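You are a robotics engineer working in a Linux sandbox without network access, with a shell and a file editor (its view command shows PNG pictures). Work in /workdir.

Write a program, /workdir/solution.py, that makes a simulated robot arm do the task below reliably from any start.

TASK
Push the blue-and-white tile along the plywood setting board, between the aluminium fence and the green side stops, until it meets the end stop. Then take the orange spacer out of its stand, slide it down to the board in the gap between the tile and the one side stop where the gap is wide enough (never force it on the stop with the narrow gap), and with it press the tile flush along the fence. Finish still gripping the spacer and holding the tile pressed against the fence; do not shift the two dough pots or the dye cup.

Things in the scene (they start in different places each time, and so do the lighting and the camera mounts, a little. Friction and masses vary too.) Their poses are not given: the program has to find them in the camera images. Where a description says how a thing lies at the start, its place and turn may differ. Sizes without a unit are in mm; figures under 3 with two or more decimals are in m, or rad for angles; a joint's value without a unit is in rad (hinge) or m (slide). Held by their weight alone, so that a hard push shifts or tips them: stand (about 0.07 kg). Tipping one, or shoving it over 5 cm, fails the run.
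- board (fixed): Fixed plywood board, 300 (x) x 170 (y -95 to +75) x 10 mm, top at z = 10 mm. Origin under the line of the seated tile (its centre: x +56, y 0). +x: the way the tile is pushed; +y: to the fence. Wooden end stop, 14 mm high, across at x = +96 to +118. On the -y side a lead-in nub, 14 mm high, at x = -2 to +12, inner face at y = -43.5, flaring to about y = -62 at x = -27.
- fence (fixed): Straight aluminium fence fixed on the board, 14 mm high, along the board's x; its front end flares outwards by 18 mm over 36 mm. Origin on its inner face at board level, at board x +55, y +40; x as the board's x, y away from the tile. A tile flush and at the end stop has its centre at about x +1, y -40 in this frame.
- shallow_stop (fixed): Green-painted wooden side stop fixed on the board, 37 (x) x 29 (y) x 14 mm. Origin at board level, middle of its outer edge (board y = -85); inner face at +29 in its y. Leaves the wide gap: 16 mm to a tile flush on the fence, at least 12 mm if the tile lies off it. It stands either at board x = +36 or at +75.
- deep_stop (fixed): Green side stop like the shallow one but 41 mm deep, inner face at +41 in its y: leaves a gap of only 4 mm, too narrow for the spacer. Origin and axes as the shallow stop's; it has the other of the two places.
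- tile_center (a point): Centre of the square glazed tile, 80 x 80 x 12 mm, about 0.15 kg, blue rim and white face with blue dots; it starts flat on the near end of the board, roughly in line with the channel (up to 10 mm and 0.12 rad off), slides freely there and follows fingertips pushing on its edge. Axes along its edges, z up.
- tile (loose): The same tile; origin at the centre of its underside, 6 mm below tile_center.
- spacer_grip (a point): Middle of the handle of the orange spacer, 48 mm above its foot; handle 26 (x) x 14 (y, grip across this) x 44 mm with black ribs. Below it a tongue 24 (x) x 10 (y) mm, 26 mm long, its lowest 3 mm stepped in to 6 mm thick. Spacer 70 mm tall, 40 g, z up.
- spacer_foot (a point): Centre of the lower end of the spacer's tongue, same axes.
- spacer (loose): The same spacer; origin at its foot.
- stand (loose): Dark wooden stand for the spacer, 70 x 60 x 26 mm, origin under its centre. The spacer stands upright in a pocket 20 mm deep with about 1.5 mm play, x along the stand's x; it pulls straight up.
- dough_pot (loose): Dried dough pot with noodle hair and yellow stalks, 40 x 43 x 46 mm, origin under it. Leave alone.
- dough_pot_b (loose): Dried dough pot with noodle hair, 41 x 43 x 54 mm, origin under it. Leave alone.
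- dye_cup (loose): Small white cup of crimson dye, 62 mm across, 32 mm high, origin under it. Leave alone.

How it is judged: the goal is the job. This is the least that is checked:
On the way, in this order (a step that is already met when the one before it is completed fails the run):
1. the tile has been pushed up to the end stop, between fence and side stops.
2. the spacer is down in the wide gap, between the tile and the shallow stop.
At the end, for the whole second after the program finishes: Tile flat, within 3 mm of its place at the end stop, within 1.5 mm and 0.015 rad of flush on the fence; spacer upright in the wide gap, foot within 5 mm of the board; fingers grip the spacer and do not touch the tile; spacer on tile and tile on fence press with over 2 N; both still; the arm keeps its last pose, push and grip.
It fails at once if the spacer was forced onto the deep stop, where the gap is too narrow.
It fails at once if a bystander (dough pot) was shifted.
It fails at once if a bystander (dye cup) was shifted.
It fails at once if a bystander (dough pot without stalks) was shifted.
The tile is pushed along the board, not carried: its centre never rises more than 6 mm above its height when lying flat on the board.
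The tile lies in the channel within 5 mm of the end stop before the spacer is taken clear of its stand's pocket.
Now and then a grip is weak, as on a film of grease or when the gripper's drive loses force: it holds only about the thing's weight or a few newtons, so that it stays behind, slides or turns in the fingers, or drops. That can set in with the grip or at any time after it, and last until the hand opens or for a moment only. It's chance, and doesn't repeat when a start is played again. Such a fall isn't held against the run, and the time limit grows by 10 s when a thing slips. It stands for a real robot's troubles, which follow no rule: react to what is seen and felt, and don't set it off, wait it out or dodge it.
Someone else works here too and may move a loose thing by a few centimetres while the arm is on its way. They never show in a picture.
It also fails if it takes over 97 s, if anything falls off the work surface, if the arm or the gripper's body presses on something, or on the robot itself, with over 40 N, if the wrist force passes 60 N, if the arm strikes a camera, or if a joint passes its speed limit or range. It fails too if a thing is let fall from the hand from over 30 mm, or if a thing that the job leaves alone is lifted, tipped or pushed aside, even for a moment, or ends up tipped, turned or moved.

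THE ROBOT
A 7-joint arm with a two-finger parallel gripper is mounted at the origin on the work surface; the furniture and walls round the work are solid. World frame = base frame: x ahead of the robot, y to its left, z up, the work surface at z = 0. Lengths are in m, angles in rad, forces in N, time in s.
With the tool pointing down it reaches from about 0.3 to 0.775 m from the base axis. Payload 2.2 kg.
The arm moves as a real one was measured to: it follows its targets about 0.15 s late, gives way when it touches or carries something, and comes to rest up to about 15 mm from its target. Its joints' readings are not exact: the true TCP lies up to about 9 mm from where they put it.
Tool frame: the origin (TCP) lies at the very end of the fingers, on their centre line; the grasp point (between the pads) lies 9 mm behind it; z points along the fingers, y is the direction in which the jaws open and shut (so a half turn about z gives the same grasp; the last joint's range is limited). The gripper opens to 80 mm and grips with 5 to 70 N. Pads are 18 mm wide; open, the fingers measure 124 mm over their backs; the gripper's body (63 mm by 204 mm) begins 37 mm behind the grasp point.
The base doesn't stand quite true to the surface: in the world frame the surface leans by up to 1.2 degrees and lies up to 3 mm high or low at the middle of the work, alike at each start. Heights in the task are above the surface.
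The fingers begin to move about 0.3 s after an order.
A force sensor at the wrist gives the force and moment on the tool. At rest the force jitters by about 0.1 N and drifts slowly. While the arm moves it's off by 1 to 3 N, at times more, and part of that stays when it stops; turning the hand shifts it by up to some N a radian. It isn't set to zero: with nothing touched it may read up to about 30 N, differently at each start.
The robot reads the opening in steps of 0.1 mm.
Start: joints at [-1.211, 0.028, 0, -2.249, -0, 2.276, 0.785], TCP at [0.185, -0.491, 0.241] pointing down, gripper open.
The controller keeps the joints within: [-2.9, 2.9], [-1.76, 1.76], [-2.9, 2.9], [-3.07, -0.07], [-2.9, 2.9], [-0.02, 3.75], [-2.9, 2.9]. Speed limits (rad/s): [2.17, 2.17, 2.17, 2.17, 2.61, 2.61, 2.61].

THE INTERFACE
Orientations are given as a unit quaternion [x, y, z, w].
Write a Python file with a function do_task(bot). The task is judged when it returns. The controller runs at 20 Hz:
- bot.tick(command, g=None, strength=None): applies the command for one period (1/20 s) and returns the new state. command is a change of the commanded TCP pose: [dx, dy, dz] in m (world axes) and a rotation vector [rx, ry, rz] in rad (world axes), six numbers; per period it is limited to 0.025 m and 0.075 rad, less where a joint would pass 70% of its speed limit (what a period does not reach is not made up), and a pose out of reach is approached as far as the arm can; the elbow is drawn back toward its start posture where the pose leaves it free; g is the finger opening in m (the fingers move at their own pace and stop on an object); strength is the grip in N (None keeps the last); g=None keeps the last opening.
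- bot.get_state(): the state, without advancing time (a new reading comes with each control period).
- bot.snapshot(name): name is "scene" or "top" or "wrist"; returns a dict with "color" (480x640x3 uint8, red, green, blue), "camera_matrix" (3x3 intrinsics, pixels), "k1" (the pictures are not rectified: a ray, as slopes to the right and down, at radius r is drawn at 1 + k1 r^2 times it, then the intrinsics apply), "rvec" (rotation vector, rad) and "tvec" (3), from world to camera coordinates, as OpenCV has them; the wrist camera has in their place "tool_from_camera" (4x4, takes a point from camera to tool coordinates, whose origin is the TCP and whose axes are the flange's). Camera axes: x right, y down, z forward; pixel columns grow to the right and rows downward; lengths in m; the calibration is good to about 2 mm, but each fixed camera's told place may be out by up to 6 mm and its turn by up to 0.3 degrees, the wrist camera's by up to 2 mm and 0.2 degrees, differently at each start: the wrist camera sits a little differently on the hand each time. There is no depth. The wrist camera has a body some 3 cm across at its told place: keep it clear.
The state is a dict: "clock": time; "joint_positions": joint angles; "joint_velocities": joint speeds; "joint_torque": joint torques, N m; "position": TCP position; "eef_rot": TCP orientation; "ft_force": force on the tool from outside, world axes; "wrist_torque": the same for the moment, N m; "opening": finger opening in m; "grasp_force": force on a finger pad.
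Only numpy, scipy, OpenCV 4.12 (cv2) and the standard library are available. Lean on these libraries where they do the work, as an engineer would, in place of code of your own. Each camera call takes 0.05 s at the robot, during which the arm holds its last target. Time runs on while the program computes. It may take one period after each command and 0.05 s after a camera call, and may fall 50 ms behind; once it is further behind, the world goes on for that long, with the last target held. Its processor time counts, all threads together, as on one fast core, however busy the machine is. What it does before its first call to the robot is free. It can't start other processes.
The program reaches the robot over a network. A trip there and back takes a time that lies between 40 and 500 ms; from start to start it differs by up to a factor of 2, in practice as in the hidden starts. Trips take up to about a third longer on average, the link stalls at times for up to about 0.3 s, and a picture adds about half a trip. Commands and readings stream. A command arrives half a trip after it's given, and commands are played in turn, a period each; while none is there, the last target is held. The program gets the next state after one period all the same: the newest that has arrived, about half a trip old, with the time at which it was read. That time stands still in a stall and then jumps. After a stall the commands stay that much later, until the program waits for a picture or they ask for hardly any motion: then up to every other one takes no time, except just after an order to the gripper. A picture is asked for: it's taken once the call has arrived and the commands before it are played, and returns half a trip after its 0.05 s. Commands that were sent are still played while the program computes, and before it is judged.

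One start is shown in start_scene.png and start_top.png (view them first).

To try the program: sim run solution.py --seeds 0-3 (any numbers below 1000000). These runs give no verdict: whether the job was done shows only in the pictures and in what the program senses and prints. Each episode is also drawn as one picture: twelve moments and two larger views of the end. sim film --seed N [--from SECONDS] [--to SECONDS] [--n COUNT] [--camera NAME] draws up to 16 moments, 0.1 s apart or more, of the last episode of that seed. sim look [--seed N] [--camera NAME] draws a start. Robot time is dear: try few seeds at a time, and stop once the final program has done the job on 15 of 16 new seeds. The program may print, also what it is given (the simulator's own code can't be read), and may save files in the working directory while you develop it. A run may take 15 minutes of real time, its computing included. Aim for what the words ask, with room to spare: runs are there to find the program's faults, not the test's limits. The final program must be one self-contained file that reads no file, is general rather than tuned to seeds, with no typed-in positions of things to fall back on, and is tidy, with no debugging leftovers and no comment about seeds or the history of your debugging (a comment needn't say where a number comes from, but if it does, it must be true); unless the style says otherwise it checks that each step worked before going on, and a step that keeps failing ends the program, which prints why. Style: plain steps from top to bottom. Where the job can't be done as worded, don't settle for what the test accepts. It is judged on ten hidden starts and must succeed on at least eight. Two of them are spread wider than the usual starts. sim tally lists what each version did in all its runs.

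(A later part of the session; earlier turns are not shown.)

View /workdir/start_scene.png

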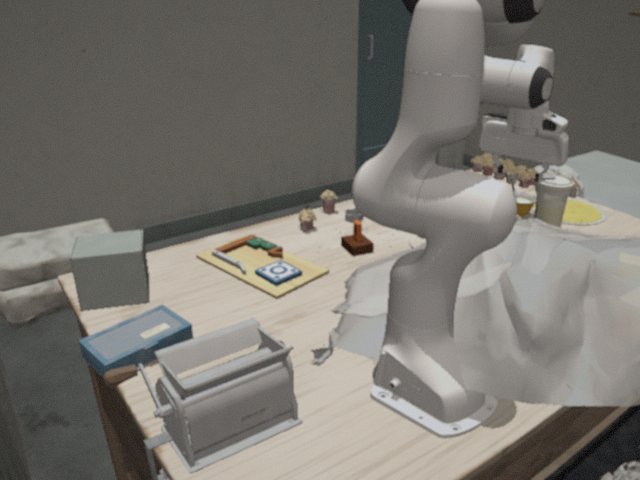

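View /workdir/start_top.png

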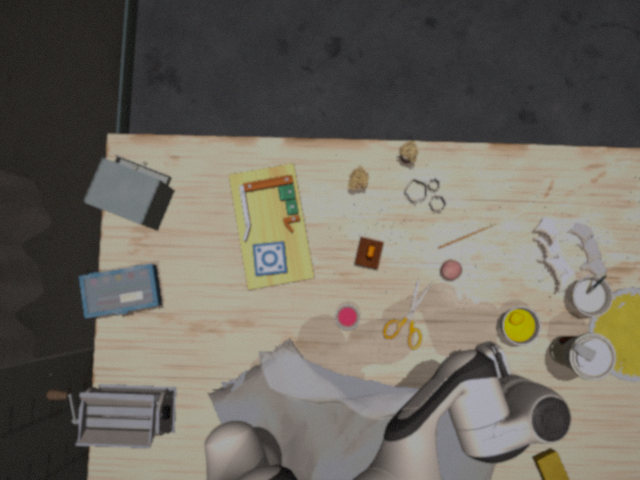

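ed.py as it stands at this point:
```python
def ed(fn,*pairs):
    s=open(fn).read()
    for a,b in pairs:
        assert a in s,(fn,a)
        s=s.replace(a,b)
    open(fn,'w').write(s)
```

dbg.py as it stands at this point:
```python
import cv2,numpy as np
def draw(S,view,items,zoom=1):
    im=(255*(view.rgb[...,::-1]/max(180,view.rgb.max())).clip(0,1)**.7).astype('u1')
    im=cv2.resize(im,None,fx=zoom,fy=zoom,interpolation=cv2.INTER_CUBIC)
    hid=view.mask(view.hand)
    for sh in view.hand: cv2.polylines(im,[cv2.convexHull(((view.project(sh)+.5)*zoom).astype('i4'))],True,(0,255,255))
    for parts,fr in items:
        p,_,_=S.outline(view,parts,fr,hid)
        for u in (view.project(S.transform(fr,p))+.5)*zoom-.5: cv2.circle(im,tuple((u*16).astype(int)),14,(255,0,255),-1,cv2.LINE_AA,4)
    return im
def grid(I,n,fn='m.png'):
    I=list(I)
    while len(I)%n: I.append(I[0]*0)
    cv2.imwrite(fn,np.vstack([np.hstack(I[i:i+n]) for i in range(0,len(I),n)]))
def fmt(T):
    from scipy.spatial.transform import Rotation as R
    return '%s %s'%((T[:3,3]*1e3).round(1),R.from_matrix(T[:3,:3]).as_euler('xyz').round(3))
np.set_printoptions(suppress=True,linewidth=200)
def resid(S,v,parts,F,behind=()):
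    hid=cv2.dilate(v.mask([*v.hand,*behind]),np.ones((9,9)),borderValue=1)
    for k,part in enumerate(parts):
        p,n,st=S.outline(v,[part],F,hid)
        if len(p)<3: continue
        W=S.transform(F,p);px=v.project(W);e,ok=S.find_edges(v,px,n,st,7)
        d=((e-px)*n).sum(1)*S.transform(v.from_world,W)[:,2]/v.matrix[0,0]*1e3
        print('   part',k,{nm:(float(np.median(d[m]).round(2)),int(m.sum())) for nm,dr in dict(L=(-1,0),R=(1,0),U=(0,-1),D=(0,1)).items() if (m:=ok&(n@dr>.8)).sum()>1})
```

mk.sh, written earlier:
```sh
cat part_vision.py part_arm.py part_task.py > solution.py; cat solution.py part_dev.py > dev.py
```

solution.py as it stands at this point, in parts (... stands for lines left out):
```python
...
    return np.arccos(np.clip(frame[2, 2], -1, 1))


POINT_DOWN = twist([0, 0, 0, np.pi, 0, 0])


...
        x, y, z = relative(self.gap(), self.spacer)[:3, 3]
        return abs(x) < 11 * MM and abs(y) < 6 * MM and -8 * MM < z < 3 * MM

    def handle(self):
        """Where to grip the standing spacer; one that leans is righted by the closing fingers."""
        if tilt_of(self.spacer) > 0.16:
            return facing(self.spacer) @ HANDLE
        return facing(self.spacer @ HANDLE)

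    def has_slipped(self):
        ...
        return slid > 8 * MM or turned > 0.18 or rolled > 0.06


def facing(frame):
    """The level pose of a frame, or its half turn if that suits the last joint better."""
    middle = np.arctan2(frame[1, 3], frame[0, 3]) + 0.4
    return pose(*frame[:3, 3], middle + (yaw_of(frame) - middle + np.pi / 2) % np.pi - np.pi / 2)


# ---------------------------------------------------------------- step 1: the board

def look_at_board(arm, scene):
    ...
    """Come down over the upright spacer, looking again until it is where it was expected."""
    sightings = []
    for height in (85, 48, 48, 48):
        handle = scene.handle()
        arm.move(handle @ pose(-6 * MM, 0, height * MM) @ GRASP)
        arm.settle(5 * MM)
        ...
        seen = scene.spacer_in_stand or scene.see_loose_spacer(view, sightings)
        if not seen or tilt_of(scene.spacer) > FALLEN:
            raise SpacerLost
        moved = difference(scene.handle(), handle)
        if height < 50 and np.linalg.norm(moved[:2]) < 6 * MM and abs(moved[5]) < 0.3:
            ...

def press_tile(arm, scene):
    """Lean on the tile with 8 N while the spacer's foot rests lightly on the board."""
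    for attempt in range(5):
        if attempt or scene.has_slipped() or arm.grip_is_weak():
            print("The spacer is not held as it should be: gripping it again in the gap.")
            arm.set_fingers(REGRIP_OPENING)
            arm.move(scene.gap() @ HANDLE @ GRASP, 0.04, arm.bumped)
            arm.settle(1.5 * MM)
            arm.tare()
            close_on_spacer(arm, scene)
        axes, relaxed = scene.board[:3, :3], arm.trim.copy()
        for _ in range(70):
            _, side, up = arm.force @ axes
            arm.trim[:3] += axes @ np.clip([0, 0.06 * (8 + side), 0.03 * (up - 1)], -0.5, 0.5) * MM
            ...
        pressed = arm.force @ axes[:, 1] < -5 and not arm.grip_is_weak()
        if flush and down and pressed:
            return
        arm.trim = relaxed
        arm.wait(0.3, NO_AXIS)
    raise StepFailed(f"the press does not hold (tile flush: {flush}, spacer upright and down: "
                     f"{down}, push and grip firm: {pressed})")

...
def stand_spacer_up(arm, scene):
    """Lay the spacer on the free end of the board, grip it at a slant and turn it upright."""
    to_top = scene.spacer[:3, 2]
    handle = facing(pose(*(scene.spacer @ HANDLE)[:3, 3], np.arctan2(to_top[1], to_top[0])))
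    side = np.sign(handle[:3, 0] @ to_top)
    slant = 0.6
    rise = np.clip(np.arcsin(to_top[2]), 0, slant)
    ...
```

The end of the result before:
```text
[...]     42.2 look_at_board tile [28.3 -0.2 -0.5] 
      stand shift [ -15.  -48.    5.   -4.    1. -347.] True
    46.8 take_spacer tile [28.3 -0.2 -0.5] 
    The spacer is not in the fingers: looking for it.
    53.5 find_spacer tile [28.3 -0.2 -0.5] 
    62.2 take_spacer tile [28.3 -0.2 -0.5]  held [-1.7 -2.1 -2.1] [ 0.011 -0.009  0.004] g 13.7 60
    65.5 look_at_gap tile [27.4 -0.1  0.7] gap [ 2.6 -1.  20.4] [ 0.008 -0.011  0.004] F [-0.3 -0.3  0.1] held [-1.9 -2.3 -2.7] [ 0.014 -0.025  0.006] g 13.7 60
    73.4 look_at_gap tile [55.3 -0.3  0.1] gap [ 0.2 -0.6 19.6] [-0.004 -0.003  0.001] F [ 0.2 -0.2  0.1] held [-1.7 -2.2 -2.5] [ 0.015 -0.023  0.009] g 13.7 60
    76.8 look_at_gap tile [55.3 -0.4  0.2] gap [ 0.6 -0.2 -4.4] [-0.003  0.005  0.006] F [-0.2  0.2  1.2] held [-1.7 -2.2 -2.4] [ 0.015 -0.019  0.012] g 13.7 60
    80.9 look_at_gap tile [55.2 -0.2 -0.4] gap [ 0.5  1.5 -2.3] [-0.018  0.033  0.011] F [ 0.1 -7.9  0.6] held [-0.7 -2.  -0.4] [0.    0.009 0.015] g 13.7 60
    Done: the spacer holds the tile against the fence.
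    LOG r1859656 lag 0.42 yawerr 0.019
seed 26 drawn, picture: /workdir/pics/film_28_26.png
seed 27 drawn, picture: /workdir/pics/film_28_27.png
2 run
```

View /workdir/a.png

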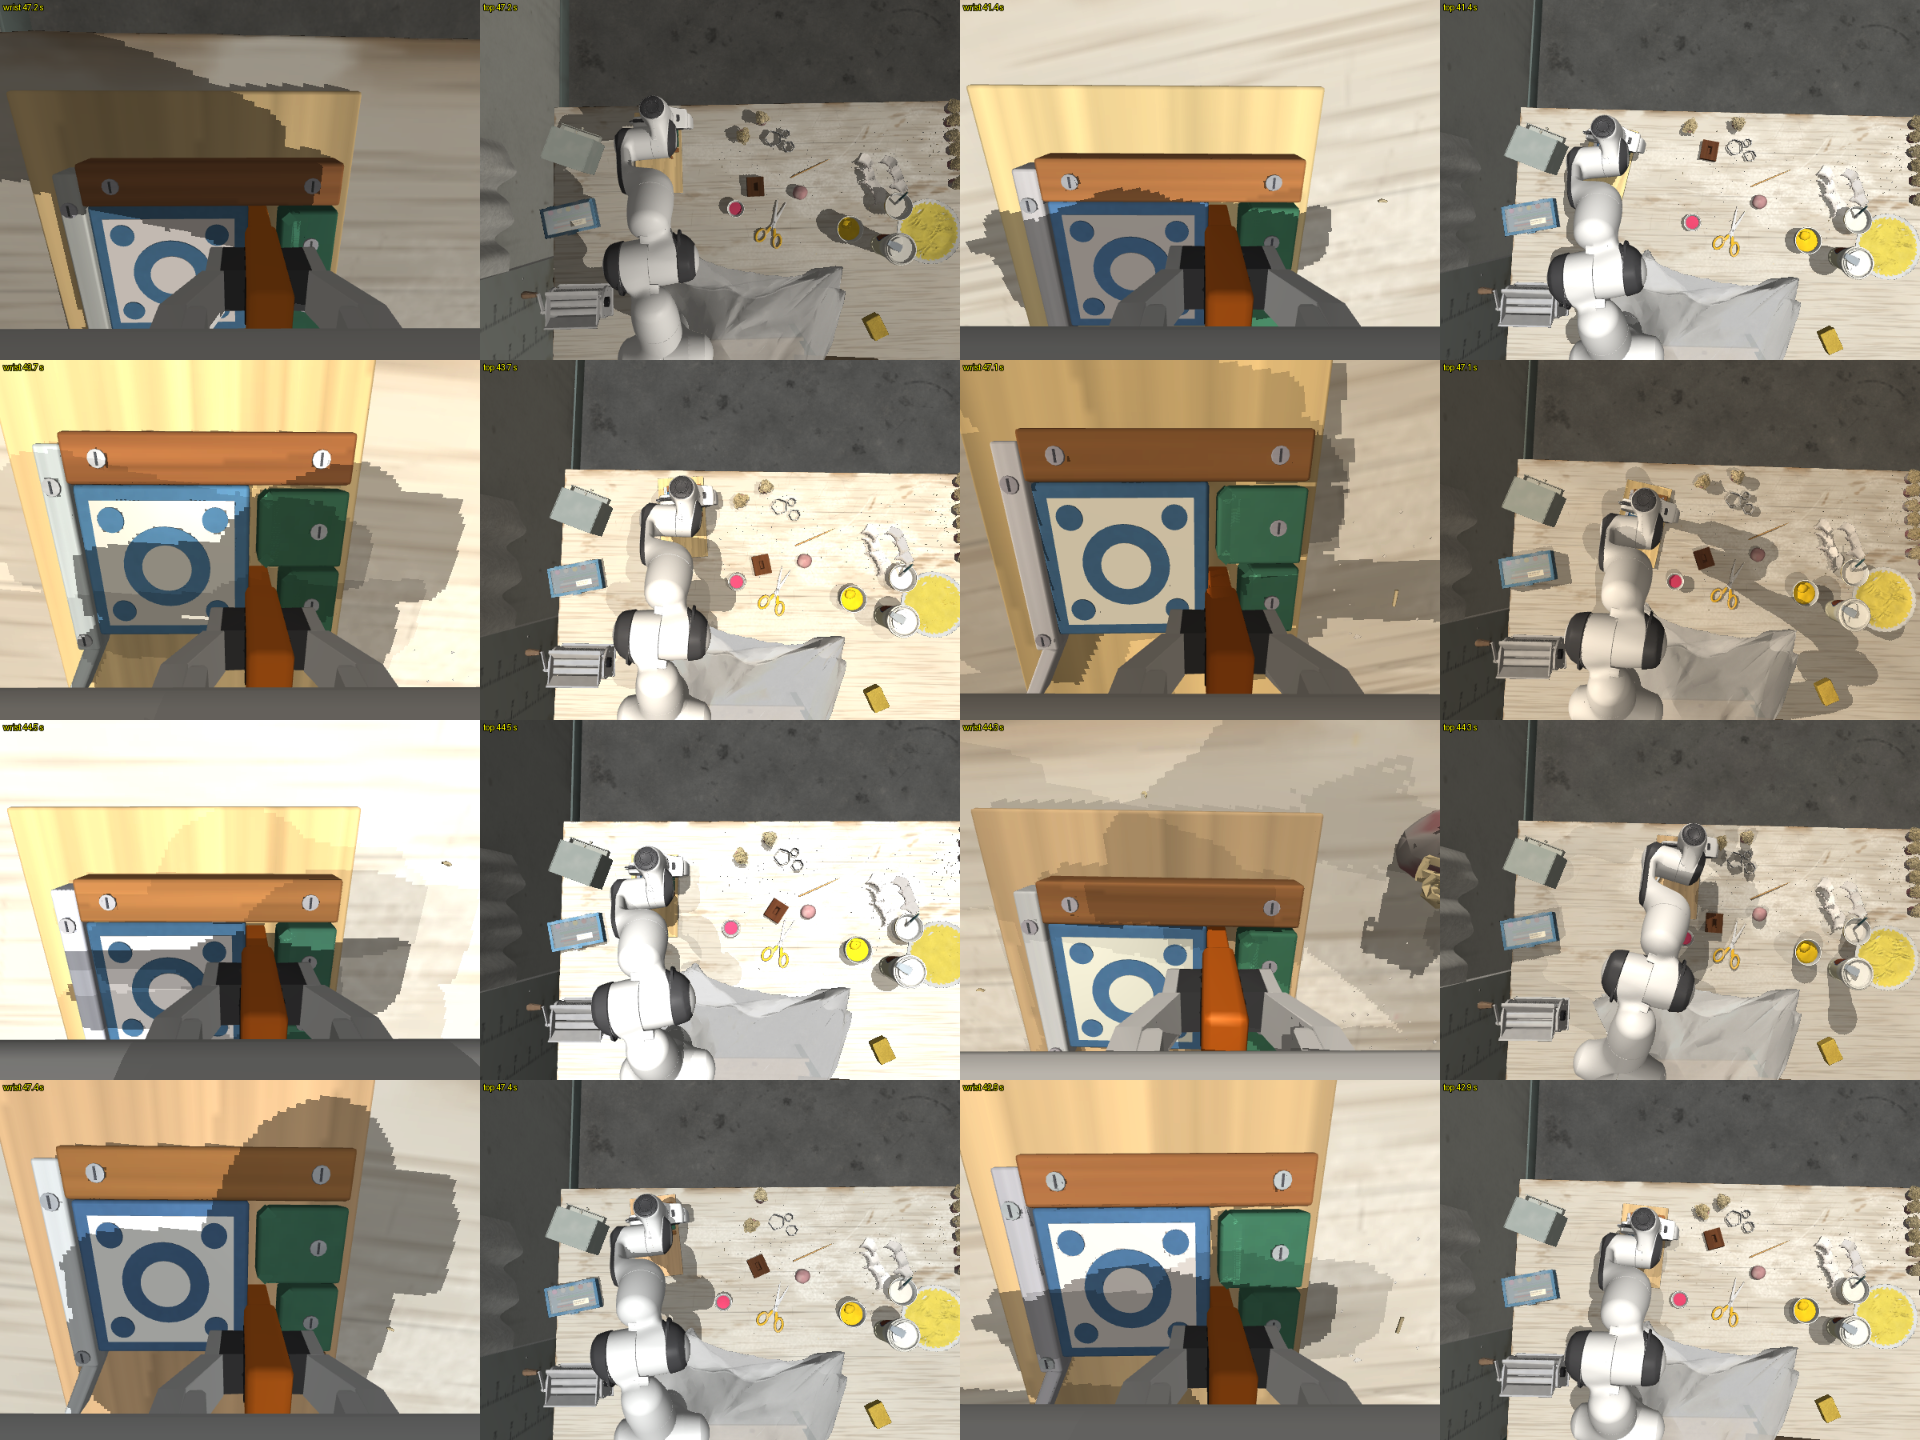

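```bash
cd /workdir; python3 - <<'E'
from ed import ed
s=open('part_task.py').read()
a=s.index("def facing(frame)");b=s.index("# ---------------------------------------------------------------- step 1")
open('part_task.py','w').write(s[:a]+s[b:])
ed('part_vision.py',("POINT_DOWN = ",'''def facing(frame, near):
    """A frame made level, and turned by half a turn if that brings its yaw closer to near."""
    return pose(*frame[:3, 3], near + (yaw_of(frame) - near + np.pi / 2) % np.pi - np.pi / 2)


POINT_DOWN = '''))
ed('part_task.py',
("    def handle(self):","    def handle(self, tool):"),
('''        if tilt_of(self.spacer) > 0.16:
            return facing(self.spacer) @ HANDLE
        return facing(self.spacer @ HANDLE)''','''        near = yaw_of(tool) / 2     # between the hand's present turn and straight ahead
        if tilt_of(self.spacer) > 0.16:
            return facing(self.spacer, near) @ HANDLE
        return facing(self.spacer @ HANDLE, near)'''),
("scene.handle()","scene.handle(arm.goal)"),
("    handle = facing(pose(*(scene.spacer @ HANDLE)[:3, 3], np.arctan2(to_top[1], to_top[0])))\n","    along = pose(*(scene.spacer @ HANDLE)[:3, 3], np.arctan2(to_top[1], to_top[0]))\n    handle = facing(along, near=1.1)\n"),
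("    for attempt in range(5):\n        if attempt or","    relaxed = arm.trim.copy()\n    for attempt in range(5):\n        if attempt or"),
('''            print("The spacer is not held as it should be: gripping it again in the gap.")
''','''            print("The grip or the press is not as it should be: gripping again in the gap.")
            arm.trim = relaxed.copy()
            arm.wait(0.2, NO_AXIS)
'''),
("        axes, relaxed = scene.board[:3, :3], arm.trim.copy()\n","        axes = scene.board[:3, :3]\n"),
("        arm.trim = relaxed\n        arm.wait(0.3, NO_AXIS)\n",""))
E
sh mk.sh; cat solution.py | sed -n '255,$p'; awk 'length>100{print FILENAME": "FNR}' solution.py
```

```bash
cd /workdir; for s in $(seq 500 529); do sim look --seed $s --camera top; done | cut -d' ' -f2 > looks.txt; cat > t16.py <<'E'
import pickle,glob,solution as S
from solution import *
from dbg import *
o=pickle.load(open(glob.glob('d/p0*')[0],'rb'))['top'];I=[];M=[]
for nm in ('fit','search'):
    def w(*a,f=getattr(S,nm)):
        r=f(*a);M.append(r[1]);return r
    setattr(S,nm,w)
for fn in open('looks.txt').read().split():
    o['color']=cv2.imread(fn)[...,::-1];v=View(o);M.clear();s=Scene(v);print(np.round(M,2),round(yaw_of(s.board),2),round(yaw_of(s.stand),2))
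    I.append(draw(S,v,[(board_parts()[:1],s.board),(TILE[:1],s.tile),(STAND,s.stand)])[115:345,150:470])
grid(I,6)
E
python3 t16.py
```

View /workdir/m.png

```text
    shift = (weight * offsets).sum(1) / weight.sum(1)
    return pixels + shift[:, None] * normals, rise[np.arange(len(peak)), peak] > 0.035


def fit(view, parts, guess, freedom, behind, reaches=(14, 7, 3)):
    """Fit a thing's outline to the picture, starting from a guess.

    freedom: how far the guess may be off (mm along x, y, z; rad about them; the thing's axes).
    behind: shapes that hide it. Returns the pose and the share of the outline that matches.
    """
    scale = np.array(freedom) * [MM, MM, MM, 1, 1, 1]
    hidden = cv2.dilate(view.mask(behind), np.ones((9, 9)), borderValue=1)
    change, share = np.zeros(6), 0.0
    for reach in reaches:
        frame = guess @ twist(change * scale)
        points, normals, steps = outline(view, parts, frame, hidden)
        if len(points) < 12:
            return guess, 0.0
        edges, found = find_edges(view, view.project(transform(frame, points)),
                                  normals, steps, reach)

        def misses(trial):
            pixels = view.project(transform(guess @ twist(trial * scale), points))
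            return ((pixels - edges) * normals).sum(1)[found]

        def residuals(trial):
            miss, soft = misses(trial), reach / 4
            return np.r_[np.sign(miss) * soft * np.sqrt(np.log1p((miss / soft) ** 2)), trial]

        change = least_squares(residuals, change, method="lm", ftol=1e-4).x
        share = (np.abs(misses(change)) < 1.5).sum() / len(points)
    return guess @ twist(change * scale), share


def best_of(fits):
    return max(fits, key=lambda result: result[1])


class Sighting:
    """The clearest patch of the spacer's colour in a picture, and the dark ribs in it."""

    def __init__(self, view):
        self.view, self.patch = view, None
        smooth = cv2.GaussianBlur(view.rgb, (0, 0), 1.2)
        haze = np.percentile(smooth[..., 2], 0.1)
        r, g, b = cv2.split((smooth - haze).clip(0) + 3)
        warm, red = (r - b) / (r + b), (r - g) / (r + g)
        warm *= (red > 0.22 * warm) & (red < 0.52 * warm) & (r > 35)
        strongest = cv2.erode(warm, np.ones((5, 5))).max()
        if strongest < 0.6:
            return
        excess = (warm - (strongest + 0.45) / 2).clip(0)
        mask = cv2.morphologyEx(np.uint8(excess > 0), cv2.MORPH_OPEN, np.ones((3, 3)))
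        mask = cv2.erode(cv2.dilate(mask, np.ones((11, 11))), np.ones((9, 9)))
        contours, _ = cv2.findContours(mask, cv2.RETR_EXTERNAL, cv2.CHAIN_APPROX_SIMPLE)
        self.patch = max((cv2.fillPoly(np.zeros_like(mask), [contour], 1) for contour in contours),
                         key=lambda patch: (excess * patch).sum())
        bright = view.rgb[..., 0]
        thin_dark = bright < 0.7 * cv2.morphologyEx(bright, cv2.MORPH_CLOSE, np.ones((7, 7)))
        self.ribs = cv2.erode(self.patch, np.ones((7, 7))) & thin_dark
        self.visible = 1 - view.mask(view.hand)

    def score(self, spacer):
        """How well a pose covers the patch; the ribs tell the handle's end from the tongue's."""
        drawn = self.view.mask(shapes_at(spacer, SPACER)) & self.visible
        overlap = cv2.countNonZero(drawn & self.patch) / cv2.countNonZero(drawn | self.patch)
        astray = cv2.countNonZero(self.ribs & ~self.view.mask([transform(spacer, RIBS)]))
        return overlap - 0.2 * astray / (cv2.countNonZero(self.ribs) + 30)


# ---------------------------------------------------------------- moving

# The arm's links as modified Denavit-Hartenberg rows: a, d, alpha in quarter turns.
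LINKS = [(0, 0.333, 0), (0, 0, -1), (0, 0.316, 1), (0.0825, 0, 1),
         (-0.0825, 0.384, -1), (0, 0, 1), (0.088, 0, 1)]
# The arm acts as springs and dampers in its joints and at its flange, with dry joint friction.
JOINT_SPRING, FLANGE_SPRING = np.diag([40, 30, 50, 25, 35, 25, 10]), np.diag([750] * 3 + [15] * 3)
JOINT_DAMPER, FLANGE_DAMPER = np.diag([4, 6, 5, 5, 3, 2, 1]), np.diag([37] * 3 + [2] * 3)
JOINT_FRICTION = np.array([0.7, 0.9, 0.65, 0.7, 0.6, 0.8, 0.42])     # N m
ELBOW_PULL = 0.033      # share of the elbow's swing that the controller takes back each period
EVERY_AXIS, NO_AXIS = np.eye(3), np.zeros((3, 3))
TRIM_LIMIT = np.array([0.03] * 3 + [0.1] * 3)
JOINT_SPEED = 1.2       # rad/s, below the speed at which the controller cuts commands short
GRIP_FORCE = 60


def jacobians(joints):
    """The Jacobians of the TCP and of the flange."""
    frames = [np.eye(4)]
    for (a, d, alpha), angle in zip(LINKS, joints):
        frames.append(frames[-1] @ twist([a, 0, 0, alpha * np.pi / 2, 0, 0]) @ pose(z=d, yaw=angle))
    axes, origins = np.array(frames)[1:, :3, 2], np.array(frames)[1:, :3, 3]
    return [np.hstack([np.cross(axes, origins[-1] + length * axes[-1] - origins), axes]).T
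            for length in (0.219, 0.107)]


def smooth_ramp(t):
    t = min(t, 1)
    return t ** 3 * (10 - 15 * t + 6 * t ** 2)


class Arm:
    """Makes the tool follow a goal pose in spite of joint friction and network delay."""

    def __init__(self, bot):
        self.bot = bot
        self.state = bot.get_state()
        self.yaw_error = 0.0            # of the hand's reported turn
        self.goal = self.command = self.expected = self.tool
        self.joints = self.state["joint_positions"]     # as they will be at the goal
        self.time = self.state["clock"]
        self.history = [(self.time, self.goal)]
        self.lag = 0.35                 # from giving a goal to reading it; learned while moving
        self.trim, self.error, self.motion = np.zeros((3, 6))
        self.sliding = np.zeros(7)      # the way each joint last moved, -1 to 1
        self.forces = [self.state["ft_force"]]
        self.tare()

    @property
    def tool(self):
        turn = Rotation.from_quat(self.state["eef_rot"]).as_rotvec()
        return twist(np.r_[self.state["position"], turn]) @ pose(yaw=self.yaw_error)

    @property
    def force(self):
        return np.mean(self.forces[-2:], axis=0) - self.force_zero

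    def tare(self):
        self.force_zero = np.mean(self.forces[-4:], axis=0)

    def look(self, camera="wrist"):
        shot = self.bot.snapshot(camera)
        self.state = self.bot.get_state()
        return View(shot, self.tool, self.state["opening"])

    def step(self, goal=None, free=EVERY_AXIS, **gripper):
        """One period towards the goal. Errors are worked off only along the free axes."""
        goal = self.goal if goal is None else goal
        command = advanced(goal, self.lead(difference(goal, self.goal)) + self.trim)
        change = difference(command, self.command)
        change /= max(1, np.linalg.norm(change[:3]) / 0.0245, np.linalg.norm(change[3:]) / 0.07)
        clock = self.state["clock"]
        self.time = max(self.time + PERIOD, clock)
        self.history = self.history[-60:] + [(self.time, goal)]
        self.state = self.bot.tick(change, **gripper)
        self.goal, self.command = goal, advanced(self.command, change)
        if self.state["clock"] > clock:
            self.forces = self.forces[-8:] + [self.state["ft_force"]]
            self.work_off_error(free)

    def lead(self, motion):
        """How far the command must run ahead to make this motion against friction and damping."""
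        tcp, flange = jacobians(self.joints)
        inverse = np.linalg.pinv(tcp)
        turning = inverse @ motion - ELBOW_PULL * self.joints[2] * (np.eye(7) - inverse @ tcp)[2]
        self.joints = self.joints + turning + 0.02 * (self.state["joint_positions"] - self.joints)
        self.sliding = np.clip(self.sliding + (turning + inverse @ self.error) / 0.0013, -1, 1)
        damper = JOINT_DAMPER + flange.T @ FLANGE_DAMPER @ flange
        spring = JOINT_SPRING + flange.T @ FLANGE_SPRING @ flange
        inertia = 0.1 * np.eye(7) + 7 * flange[:3].T @ flange[:3]
        torque = JOINT_FRICTION * self.sliding + damper @ turning / PERIOD
        torque += inertia @ inverse @ np.clip((motion - self.motion) / PERIOD ** 2, -1.5, 1.5)
        self.motion = motion
        return tcp @ np.linalg.solve(spring, torque)

    def work_off_error(self, free):
        """Integrate the error against the goal that was given one lag before this reading."""
        times = [time for time, _ in self.history]
        then = self.state["clock"] - self.lag
        i = int(np.clip(np.searchsorted(times, then), 1, len(times) - 1))
        (t0, before), (t1, after) = self.history[i - 1:i + 1]
        rates = difference(after, before) / (t1 - t0)
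        self.expected = advanced(before, rates * np.clip(then - t0, 0, t1 - t0))
        error = difference(self.expected, self.tool)
        speed, turning = np.linalg.norm(rates[:3]), np.linalg.norm(rates[3:])
        if speed > 0.004:       # an error along the way is mostly delay, which passes by itself
            delay = error[:3] @ rates[:3] / speed ** 2
            error[:3] -= delay * rates[:3]
            if speed > 0.15:
                self.lag = np.clip(self.lag + 0.1 * delay, 0.1, 0.9)
        gain = 0.3 * PERIOD / max(self.lag, 0.3) / (1 + (speed / 0.05) ** 2 + (turning / 0.1) ** 2)
        self.error = gain * np.r_[free @ error[:3], 0.3 * error[3:]]
        self.trim = np.clip(self.trim + self.error, -TRIM_LIMIT, TRIM_LIMIT)

    def wait(self, seconds, free=EVERY_AXIS):
        for _ in range(round(seconds / PERIOD)):
            self.step(free=free)

    def move(self, goal, speed=0.23, stop=lambda: False):
        """A smooth straight move at this mean speed. Returns False if stop() cut it short."""
        start = self.goal
        way = difference(goal, start)
        distance, angle = np.linalg.norm(way[:3]), np.linalg.norm(way[3:])
        pace = PERIOD / max(distance / speed, np.sqrt(distance / 0.1), angle / 0.7, 0.3)
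        t = 0
        while t < 1:
            stride = way * (smooth_ramp(t + pace) - smooth_ramp(t))
            fastest = np.abs(np.linalg.pinv(jacobians(self.joints)[0]) @ stride).max() / PERIOD
            t += pace / max(1, fastest / JOINT_SPEED)
            self.step(advanced(start, way * smooth_ramp(t)))
            if stop():
                self.halt(self.tool)
                return False
        return True

    def creep(self, way, speed, stop):
        """A slow, even move up to a contact, which it keeps. Returns whether stop() ended it."""
        count = int(np.linalg.norm(way) / speed / PERIOD) + 1
        across = EVERY_AXIS - np.outer(way, way) / (way @ way)
        for i in range(count + round(self.lag / PERIOD)):
            self.step(pose(*way / count * (i < count)) @ self.goal, across)
            if stop():
                self.halt(self.expected)
                return True
        return False

    def halt(self, place):
        """Take the goal back to a place that it has already passed."""
        self.goal = pose(*place[:3, 3] - self.goal[:3, 3]) @ self.goal
        self.history = [(self.time, self.goal)]

    def settle(self, tolerance=3 * MM, patience=1.0):
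        """Wait until the tool is at rest near its goal."""
        self.wait(self.lag)
        for _ in range(round(patience / PERIOD)):
            tcp = self.tool[:3, 3]
            velocity = jacobians(self.state["joint_positions"])[0] @ self.state["joint_velocities"]
            if (np.linalg.norm(self.goal[:3, 3] - tcp) < tolerance
                    and np.linalg.norm(velocity[:3]) < 6 * MM):
                return
            self.step()

    def set_fingers(self, opening):
        """Move the fingers and wait until they have arrived or stopped on something."""
        self.step(g=opening, strength=GRIP_FORCE)
        self.wait(self.lag + 0.3, NO_AXIS)
        for _ in range(8):
            before = self.state
            self.wait(0.15, NO_AXIS)
            fresh = self.state["clock"] > before["clock"] + 0.1
            still = abs(self.state["opening"] - before["opening"]) < 0.3 * MM
            arrived = abs(self.state["opening"] - opening) < 2 * MM
            if arrived or (fresh and still and opening == 0 and self.state["grasp_force"] > 0.1):
                return

    def bumped(self):
        return np.linalg.norm(self.force) > 6

    def grip_is_weak(self):
        return self.state["grasp_force"] < GRIP_FORCE / 2

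    def check_holding(self):
        if self.state["opening"] < 8 * MM:
            raise SpacerLost

    def touched_down(self):
        return self.force[2] > 3


# ---------------------------------------------------------------- the scene

SEAT_X = 56 * MM                    # the seated tile's centre, along the board
CHANNEL_Y = -1.5 * MM               # the middle of the channel
HANDLE = pose(z=44 * MM)            # where the spacer is gripped, from its foot
GRASP = pose(z=-9 * MM) @ POINT_DOWN    # the tool, from its grasp point
FALLEN = 0.35                       # the spacer's tilt beyond which it has to be stood up
REGRIP_OPENING = 26 * MM            # lets go of the spacer, but keeps it from falling over
PLANAR = (10, 10, 0, 0, 0, 0.2)


class Scene:
    """Where the things were last seen."""

    def __init__(self, top):
        workspace = pose(0.53, -0.08)
        self.shallow_at = None
        guess, _ = search(top, board_parts(), raised(workspace, 10 * MM), 0.42,
                          np.arange(-1.2, 1.21, 0.08), 7 * MM)
        self.board, match = fit(top, board_parts(), guess, PLANAR, [], (5, 3))
        if match < 0.5:
            raise StepFailed("the board is not in the top picture")
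        guess, match = search(top, STAND + SPACER[:1], workspace, 0.42,
                              np.arange(-1.5, 1.51, 0.2), 26 * MM)
        if match < 0.6:
            raise StepFailed("the stand with the spacer is not in the top picture")
        self.stand, _ = fit(top, STAND, guess, PLANAR, [], (5, 3))
        self.tile, _ = search(top, TILE, self.board, 0.14, np.arange(-0.6, 0.61, 0.1), 12 * MM)
        self.spacer = raised(self.stand, 6 * MM)
        self.spacer_in_stand = True
        self.held = None            # the spacer's pose in the tool frame while it is gripped

    def see_board(self, view, lean=0.004):
        """Update the board and the tile on it; lean is how far the board's slope may be off."""
        behind = (view.hand + shapes_at(self.spacer, SPACER)
                  + shapes_at(self.search_tile(view), TILE[:1]))
        self.board, match = fit(view, board_parts(self.shallow_at), self.board,
                                (8, 8, 5, lean, lean, 0.03), behind, (28, 14, 7, 3))
        if match < 0.4:
            raise StepFailed("the board is not in the wrist picture")
        self.see_tile(view)

    def search_tile(self, view):
        x, y, _ = self.tile_place()
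        return search(view, TILE, self.board @ pose(x, y), 0.08,
                      np.arange(-0.7, 0.71, 0.1), 12 * MM)[0]

    def see_tile(self, view):
        self.tile, match = fit(view, TILE, self.search_tile(view), (10, 10, 0.3, 0, 0, 0.1),
                               view.hand + shapes_at(self.spacer, SPACER))
        if match < 0.4:
            raise StepFailed("the tile is not in the wrist picture")
< truncated lines 312-367 >
... lowest point is between the table and the top of the stand."""
        corners = np.vstack(shapes_at(relative(self.board, spacer), SPACER))
        return -25 * MM < corners[:, 2].min() < 28 * MM

    def see_held_spacer(self, view):
        """Update the spacer's pose in the fingers. Returns whether it hangs there foot down."""
        def fitted(slide, turn, roll=0):
            guess = (view.tool @ self.held @ HANDLE @ twist([0, 0, 0, roll, turn, 0])
                     @ pose(z=slide * MM) @ np.linalg.inv(HANDLE))
            return fit(view, SPACER, guess, (5, 2, 5, 0.02, 0.05, 0.005), view.hand[:1])

        spacer, match = fitted(0, 0)
        if match < 0.8:
            slips = [*product((0, -12, -24, 12), (0, -0.25, 0.25, -0.5, 0.5)),
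                     (0, 0, -0.1), (0, 0, 0.1), (18, np.pi)]
            spacer, match = best_of(fitted(*slip) for slip in slips)
        if match < 0.65 or tilt_of(spacer) > 0.8:
            return False
        self.spacer, self.held = spacer, relative(view.tool, spacer)
        return True

    def tile_place(self):
        """The tile's x, y and turn on the board."""
        tile = relative(self.board, self.tile)
        return tile[0, 3], tile[1, 3], yaw_of(tile)

    def tile_is_seated(self):
        x, y, _ = self.tile_place()
        return abs(x - SEAT_X) < 2 * MM and abs(y - CHANNEL_Y) < 4 * MM

    def gap(self):
        """The middle of the wide gap, on the board."""
        tile_edge, stop_face = self.tile_place()[1] - 40 * MM, -56 * MM
        return self.board @ pose(self.shallow_at * MM, (tile_edge + stop_face) / 2)

    def spacer_is_down(self):
        x, y, z = relative(self.gap(), self.spacer)[:3, 3]
        return abs(x) < 11 * MM and abs(y) < 6 * MM and -8 * MM < z < 3 * MM

    def handle(self, tool):
        """Where to grip the standing spacer; one that leans is righted by the closing fingers."""
        near = yaw_of(tool) / 2     # between the hand's present turn and straight ahead
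        if tilt_of(self.spacer) > 0.16:
            return facing(self.spacer, near) @ HANDLE
        return facing(self.spacer @ HANDLE, near)

    def has_slipped(self):
        """Whether the spacer sits otherwise in the fingers than it was meant to."""
        shift = GRASP @ self.held @ HANDLE
        slid, turned, rolled = np.abs(shift[:3, 3]).max(), abs(shift[0, 2]), abs(shift[1, 2])
        return slid > 8 * MM or turned > 0.18 or rolled > 0.06


# ---------------------------------------------------------------- step 1: the board

def look_at_board(arm, scene):
    arm.move(scene.board @ pose(-10 * MM, 0, 160 * MM) @ POINT_DOWN)
    arm.settle(10 * MM)
    view = arm.look()
    scene.see_board(view, lean=0.02)
    return view


def survey_board(arm, scene):
    """Find the wide gap, and correct the hand's reported turn by the top camera."""
    yaw_from_top = yaw_of(scene.board)
    view = look_at_board(arm, scene)
    scene.see_stops(view)
    arm.yaw_error = yaw_of(scene.board) - yaw_from_top
    correction = arm.tool @ np.linalg.inv(view.tool)
    scene.board, scene.tile = correction @ scene.board, correction @ scene.tile


# ---------------------------------------------------------------- step 2: the tile

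def push_tile_sideways(arm, scene):
    """Bring a tile that lies too far aside in line with the channel."""
    x, y, yaw = scene.tile_place()
    pusher = pose(0, np.sign(y) * 49 * MM, 6 * MM, np.pi / 2) @ POINT_DOWN
    clear = pose(0, np.sign(y) * 12 * MM) @ pusher
    arm.move(raised(scene.tile @ clear, 80 * MM))
    arm.move(raised(scene.tile @ clear, 25 * MM))
    arm.settle()
    arm.tare()
    if arm.move(scene.tile @ clear, 0.03, arm.bumped):
        scene.tile = scene.board @ pose(x, CHANNEL_Y, 0, yaw)
        if arm.move(scene.tile @ pusher, 0.025, arm.bumped):
            arm.move(scene.tile @ clear)
    arm.move(raised(arm.goal, 80 * MM))


def steer_tile(arm, scene, pusher):
    """From just behind the tile, push it through the channel's mouth and on to the end stop."""
    def push_to(x, y, speed):
        return (scene.tile_place()[0] > (x - 2) * MM
                or arm.move(scene.board @ pose(x * MM, y * MM) @ pusher, speed, arm.bumped))

    if not (arm.move(scene.tile @ pusher, 0.02, arm.bumped) and push_to(-48, -1, 0.025)):
        return
    arm.settle(2 * MM)
    view = arm.look()
    scene.tile = view.tool @ np.linalg.inv(pusher)
    scene.see_tile(view)
    pusher = pose(y=relative(scene.tile, view.tool)[1, 3]) @ pusher
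    # The tile's corner can catch where the fence's straight part begins, so it passes there on
    # the side of the nub. Drifting to the fence afterwards leaves the gap as wide as it can be.
    if push_to(-39, -1.5, 0.02) and push_to(-27, -4, 0.015) and push_to(48, 5, 0.04):
        arm.creep(22 * MM * scene.board[:3, 0], 0.012, arm.bumped)


def push_tile_along(arm, scene):
    """Set both fingertips down behind the tile, push it, and lift them off again."""
    pusher = pose(-49 * MM, 0, 6 * MM) @ POINT_DOWN
    clear = pose(-10 * MM) @ pusher
    arm.move(raised(scene.tile @ clear, 35 * MM))
    arm.settle()
    expected = scene.tile
    scene.see_board(arm.look())
    if np.linalg.norm(difference(scene.tile, expected)[:3]) > 12 * MM:
        return
    arm.tare()
    if arm.move(scene.tile @ clear, 0.03, arm.bumped):
        arm.settle(1.5 * MM)
        steer_tile(arm, scene, pusher)
        scene.tile = arm.tool @ np.linalg.inv(pusher)
        arm.move(raised(arm.tool @ pose(-8 * MM), 3 * MM), 0.03)
    arm.move(raised(arm.goal, 25 * MM))


def seat_tile(arm, scene):
    for _ in range(5):
        arm.step(g=30 * MM, strength=GRIP_FORCE)
        if abs(scene.tile_place()[1] - CHANNEL_Y) > 17 * MM:
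            push_tile_sideways(arm, scene)
        else:
            push_tile_along(arm, scene)
        arm.step(g=80 * MM)
        look_at_board(arm, scene)
        if scene.tile_is_seated():
            return
    raise StepFailed("the tile does not reach the end stop")


# ---------------------------------------------------------------- step 3: taking the spacer

def close_on_spacer(arm, scene):
    arm.set_fingers(0)
    scene.held = np.linalg.inv(HANDLE @ GRASP)


def hover_over_spacer(arm, scene):
    """Come down over the upright spacer, looking again until it is where it was expected."""
    sightings = []
    for height in (85, 48, 48, 48):
        handle = scene.handle(arm.goal)
        arm.move(handle @ pose(-6 * MM, 0, height * MM) @ GRASP)
        arm.settle(5 * MM)
        view = arm.look()
        scene.spacer_in_stand = scene.spacer_in_stand and scene.see_stand(view)
        seen = scene.spacer_in_stand or scene.see_loose_spacer(view, sightings)
        if not seen or tilt_of(scene.spacer) > FALLEN:
            raise SpacerLost
        moved = difference(scene.handle(arm.goal), handle)
        if height < 50 and np.linalg.norm(moved[:2]) < 6 * MM and abs(moved[5]) < 0.3:
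            return
    raise StepFailed("the spacer does not stay in one place")


def lift_spacer(arm, scene, handle):
    """Lift a little, see that the spacer comes along, lift it clear. Returns whether it did."""
    if arm.move(raised(handle @ GRASP, 14 * MM), 0.025, arm.grip_is_weak):
        arm.wait(0.1)
        came_along = scene.see_held_spacer(arm.look()) and not scene.has_slipped()
        if came_along and arm.move(raised(arm.goal, 52 * MM), 0.06, arm.grip_is_weak):
            return True
        arm.wait(arm.lag)
    arm.check_holding()
    return False


def take_spacer(arm, scene):
    arm.step(g=(44 if scene.spacer_in_stand else 70) * MM)
    hover_over_spacer(arm, scene)
    handle = scene.handle(arm.goal)
    arm.tare()
    arm.move(handle @ GRASP, 0.04, arm.bumped)
    arm.settle(1.5 * MM)
    for _ in range(5):
        close_on_spacer(arm, scene)
        if lift_spacer(arm, scene, handle):
            scene.spacer_in_stand = False
            return
        print("The grip on the spacer is weak or has slipped: gripping again.")
        arm.move(handle @ GRASP, 0.025, arm.bumped)
        arm.set_fingers(REGRIP_OPENING)
    raise SpacerLost


# ---------------------------------------------------------------- step 4: into the gap

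def look_at_gap(arm, scene):
    """Returns the spacer's pose as seen from the middle of the wide gap."""
    view = arm.look()
    arm.check_holding()
    if not scene.see_held_spacer(view):
        raise SpacerLost
    scene.see_board(view)
    return relative(scene.gap(), scene.spacer)


def push_tile_home(arm, scene):
    """Push a tile that has been moved off the end stop back with the spacer."""
    pusher = pose(-62 * MM, 0, 5 * MM) @ np.linalg.inv(scene.held)
    arm.move(raised(scene.tile @ pusher, 20 * MM))
    arm.settle()
    arm.tare()
    if arm.move(scene.tile @ pusher, 0.025, arm.bumped):
        if arm.move(scene.board @ pose(SEAT_X + 5 * MM) @ pusher, 0.025, arm.bumped):
            arm.creep(15 * MM * scene.board[:3, 0], 0.008, lambda: np.linalg.norm(arm.force) > 3)
    arm.move(pose(*-6 * MM * scene.board[:3, 0]) @ arm.goal)
    arm.move(raised(arm.goal, 20 * MM))


def insert_spacer(arm, scene):
    def over_gap(height):
        return scene.gap() @ pose(z=height) @ np.linalg.inv(scene.held)

    arm.move(over_gap(62 * MM), 0.18)
    arm.tare()
    for _ in range(8):
        arm.check_holding()
        arm.move(over_gap(20 * MM), 0.05, arm.bumped)
        arm.check_holding()
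        arm.settle(1.2 * MM)
        foot = look_at_gap(arm, scene)[:3, 3]
        if not scene.tile_is_seated():
            push_tile_home(arm, scene)
        elif scene.spacer_is_down():
            return
        elif abs(foot[0]) < 3 * MM and abs(foot[1]) < 1.1 * MM:
            arm.tare()
            arm.creep(-(foot[2] + 6 * MM) * scene.board[:3, 2], 0.012, arm.touched_down)
            arm.wait(0.2, NO_AXIS)
            look_at_gap(arm, scene)
            if scene.spacer_is_down():
                return
    raise StepFailed("the spacer does not go down into the wide gap")


# ---------------------------------------------------------------- step 5: pressing

def press_tile(arm, scene):
    """Lean on the tile with 8 N while the spacer's foot rests lightly on the board."""
    relaxed = arm.trim.copy()
    for attempt in range(5):
        if attempt or scene.has_slipped() or arm.grip_is_weak():
            print("The grip or the press is not as it should be: gripping again in the gap.")
            arm.trim = relaxed.copy()
            arm.wait(0.2, NO_AXIS)
            arm.set_fingers(REGRIP_OPENING)
            arm.move(scene.gap() @ HANDLE @ GRASP, 0.04, arm.bumped)
            arm.settle(1.5 * MM)
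            arm.tare()
            close_on_spacer(arm, scene)
        axes = scene.board[:3, :3]
        for _ in range(70):
            _, side, up = arm.force @ axes
            arm.trim[:3] += axes @ np.clip([0, 0.06 * (8 + side), 0.03 * (up - 1)], -0.5, 0.5) * MM
            arm.step(free=np.outer(axes[:, 0], axes[:, 0]))
            if arm.grip_is_weak():
                break
        spacer = look_at_gap(arm, scene)
        arm.wait(0.2, NO_AXIS)
        _, y, yaw = scene.tile_place()
        flush = scene.tile_is_seated() and abs(y) < 1.2 * MM and abs(yaw) < 0.012
        down = scene.spacer_is_down() and tilt_of(spacer) < 0.1
        pressed = arm.force @ axes[:, 1] < -5 and not arm.grip_is_weak()
        if flush and down and pressed:
            return
    raise StepFailed(f"the press does not hold (tile flush: {flush}, spacer upright and down: "
                     f"{down}, push and grip firm: {pressed})")


# ---------------------------------------------------------------- if the spacer falls

def find_spacer(arm, scene):
    """Look for the spacer along the way it was carried, then from close above it."""
    if arm.state["opening"] > 8 * MM:
        arm.set_fingers(60 * MM)
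    arm.move(raised(arm.goal, 30 * MM))
    arm.step(g=80 * MM)
    last_seen, gap = scene.spacer[:2, 3], scene.gap()[:2, 3]
    for x, y in ((last_seen + gap) / 2, last_seen, gap, gap - (0.15, 0)):
        sightings = []
        arm.move(pose(x - 10 * MM, y, 0.22) @ POINT_DOWN)
        arm.settle(10 * MM)
        if scene.see_loose_spacer(arm.look(), sightings):
            x, y, z = (scene.spacer @ HANDLE)[:3, 3]
            arm.move(pose(x - 20 * MM, y, z + 90 * MM) @ POINT_DOWN)
            arm.settle(10 * MM)
            if scene.see_loose_spacer(arm.look(), sightings):
                return
    raise StepFailed("the spacer has left the fingers and is nowhere to be seen")


def stand_spacer_up(arm, scene):
    """Lay the spacer on the free end of the board, grip it at a slant and turn it upright."""
    to_top = scene.spacer[:3, 2]
    along = pose(*(scene.spacer @ HANDLE)[:3, 3], np.arctan2(to_top[1], to_top[0]))
    handle = facing(along, near=1.1)
    side = np.sign(handle[:3, 0] @ to_top)
    slant = 0.6
    rise = np.clip(np.arcsin(to_top[2]), 0, slant)

    def over_board(height, lean):
        spot = scene.board @ pose(-100 * MM, -15 * MM, height * MM, np.pi / 2)
        return spot @ twist([0, 0, 0, 0, side * lean, 0]) @ GRASP

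    def lower(depth):
        arm.settle(4 * MM)
        arm.tare()
        arm.creep(np.array([0, 0, -depth * MM]), 0.016, arm.touched_down)

    arm.step(g=40 * MM)
    arm.move(raised(handle @ GRASP, 65 * MM))
    arm.tare()
    arm.move(raised(handle @ GRASP, 25 * MM), 0.05, arm.bumped)
    lower(23)
    arm.set_fingers(0)
    arm.move(raised(arm.goal, 60 * MM))
    arm.check_holding()
    arm.move(over_board(60, rise))
    arm.move(over_board(24, rise), 0.05, arm.bumped)
    arm.check_holding()
    lower(20)
    arm.set_fingers(arm.state["opening"] + 14 * MM)
    arm.move(over_board(18, slant))
    arm.move(over_board(15, slant))
    arm.set_fingers(0)
    arm.move(over_board(58, slant))
    arm.check_holding()
    arm.move(over_board(58, slant - np.pi / 2))
    lower(34)
    arm.set_fingers(60 * MM)
    scene.spacer = scene.board @ pose(-100 * MM, -15 * MM)
    arm.move(raised(arm.goal @ pose(z=-25 * MM), 50 * MM))


# ---------------------------------------------------------------- the job

def do_task(bot):
    cv2.setNumThreads(1)
    arm = Arm(bot)
    try:
        scene = Scene(arm.look("top"))
        survey_board(arm, scene)
        seat_tile(arm, scene)
        for attempt in range(4):
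            try:
                if attempt:
                    find_spacer(arm, scene)
                    if tilt_of(scene.spacer) > FALLEN:
                        stand_spacer_up(arm, scene)
                take_spacer(arm, scene)
                insert_spacer(arm, scene)
                press_tile(arm, scene)
                print("Done: the spacer holds the tile against the fence.")
                return
            except SpacerLost:
                print("The spacer is not in the fingers: looking for it.")
        raise StepFailed("the spacer keeps getting away")
    except StepFailed as reason:
        print("Stopped:", reason)
```

```text
[0.66 0.94 0.87 1.   0.83] -0.05 -0.2
[0.72 0.97 0.88 1.   0.82] 0.04 0.58
[0.64 0.88 0.87 1.   0.82] -0.0 0.38
[0.66 0.79 0.88 1.   0.79] 0.03 -0.43
[0.71 0.77 0.87 1.   0.82] 0.14 0.18
[0.64 0.94 0.9  1.   0.81] 0.26 -0.01
[0.67 0.94 0.88 1.   0.82] -0.11 -0.03
[0.72 0.95 0.9  1.   0.84] 0.01 -0.4
[0.68 0.93 0.87 1.   0.81] -0.17 0.24
[0.66 0.95 0.91 1.   0.82] 0.08 -0.12
[0.75 0.94 0.88 1.   0.81] -0.01 -0.34
[0.69 0.95 0.89 1.   0.82] 0.21 -0.31
[0.72 0.86 0.89 1.   0.82] -0.11 0.45
[0.72 0.94 0.86 1.   0.82] -0.05 0.23
[0.62 0.95 0.86 1.   0.84] -0.02 -0.31
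[0.69 0.92 0.87 1.   0.83] 0.25 0.25
[0.75 0.92 0.88 1.   0.83] 0.0 -0.38
[0.64 0.94 0.89 1.   0.84] -0.16 0.43
[0.53 0.83 0.89 1.   0.82] 0.14 0.36
[0.62 0.92 0.85 1.   0.84] 0.0 -0.1
[0.64 0.93 0.88 1.   0.86] -0.08 -0.28
[0.57 0.94 0.9  1.   0.81] -0.18 0.15
[0.67 0.92 0.89 1.   0.83] -0.11 -0.19
[0.69 0.9  0.86 1.   0.81] 0.06 -0.13
[0.64 0.92 0.87 1.   0.82] -0.14 0.47
[0.58 0.93 0.88 1.   0.84] -0.18 0.43
[0.64 0.94 0.86 1.   0.83] 0.2 0.07
[0.53 0.87 0.89 1.   0.8 ] 0.01 0.47
[0.72 0.94 0.85 1.   0.83] -0.16 -0.28
[0.73 0.89 0.89 1.   0.83] -0.09 0.06
```

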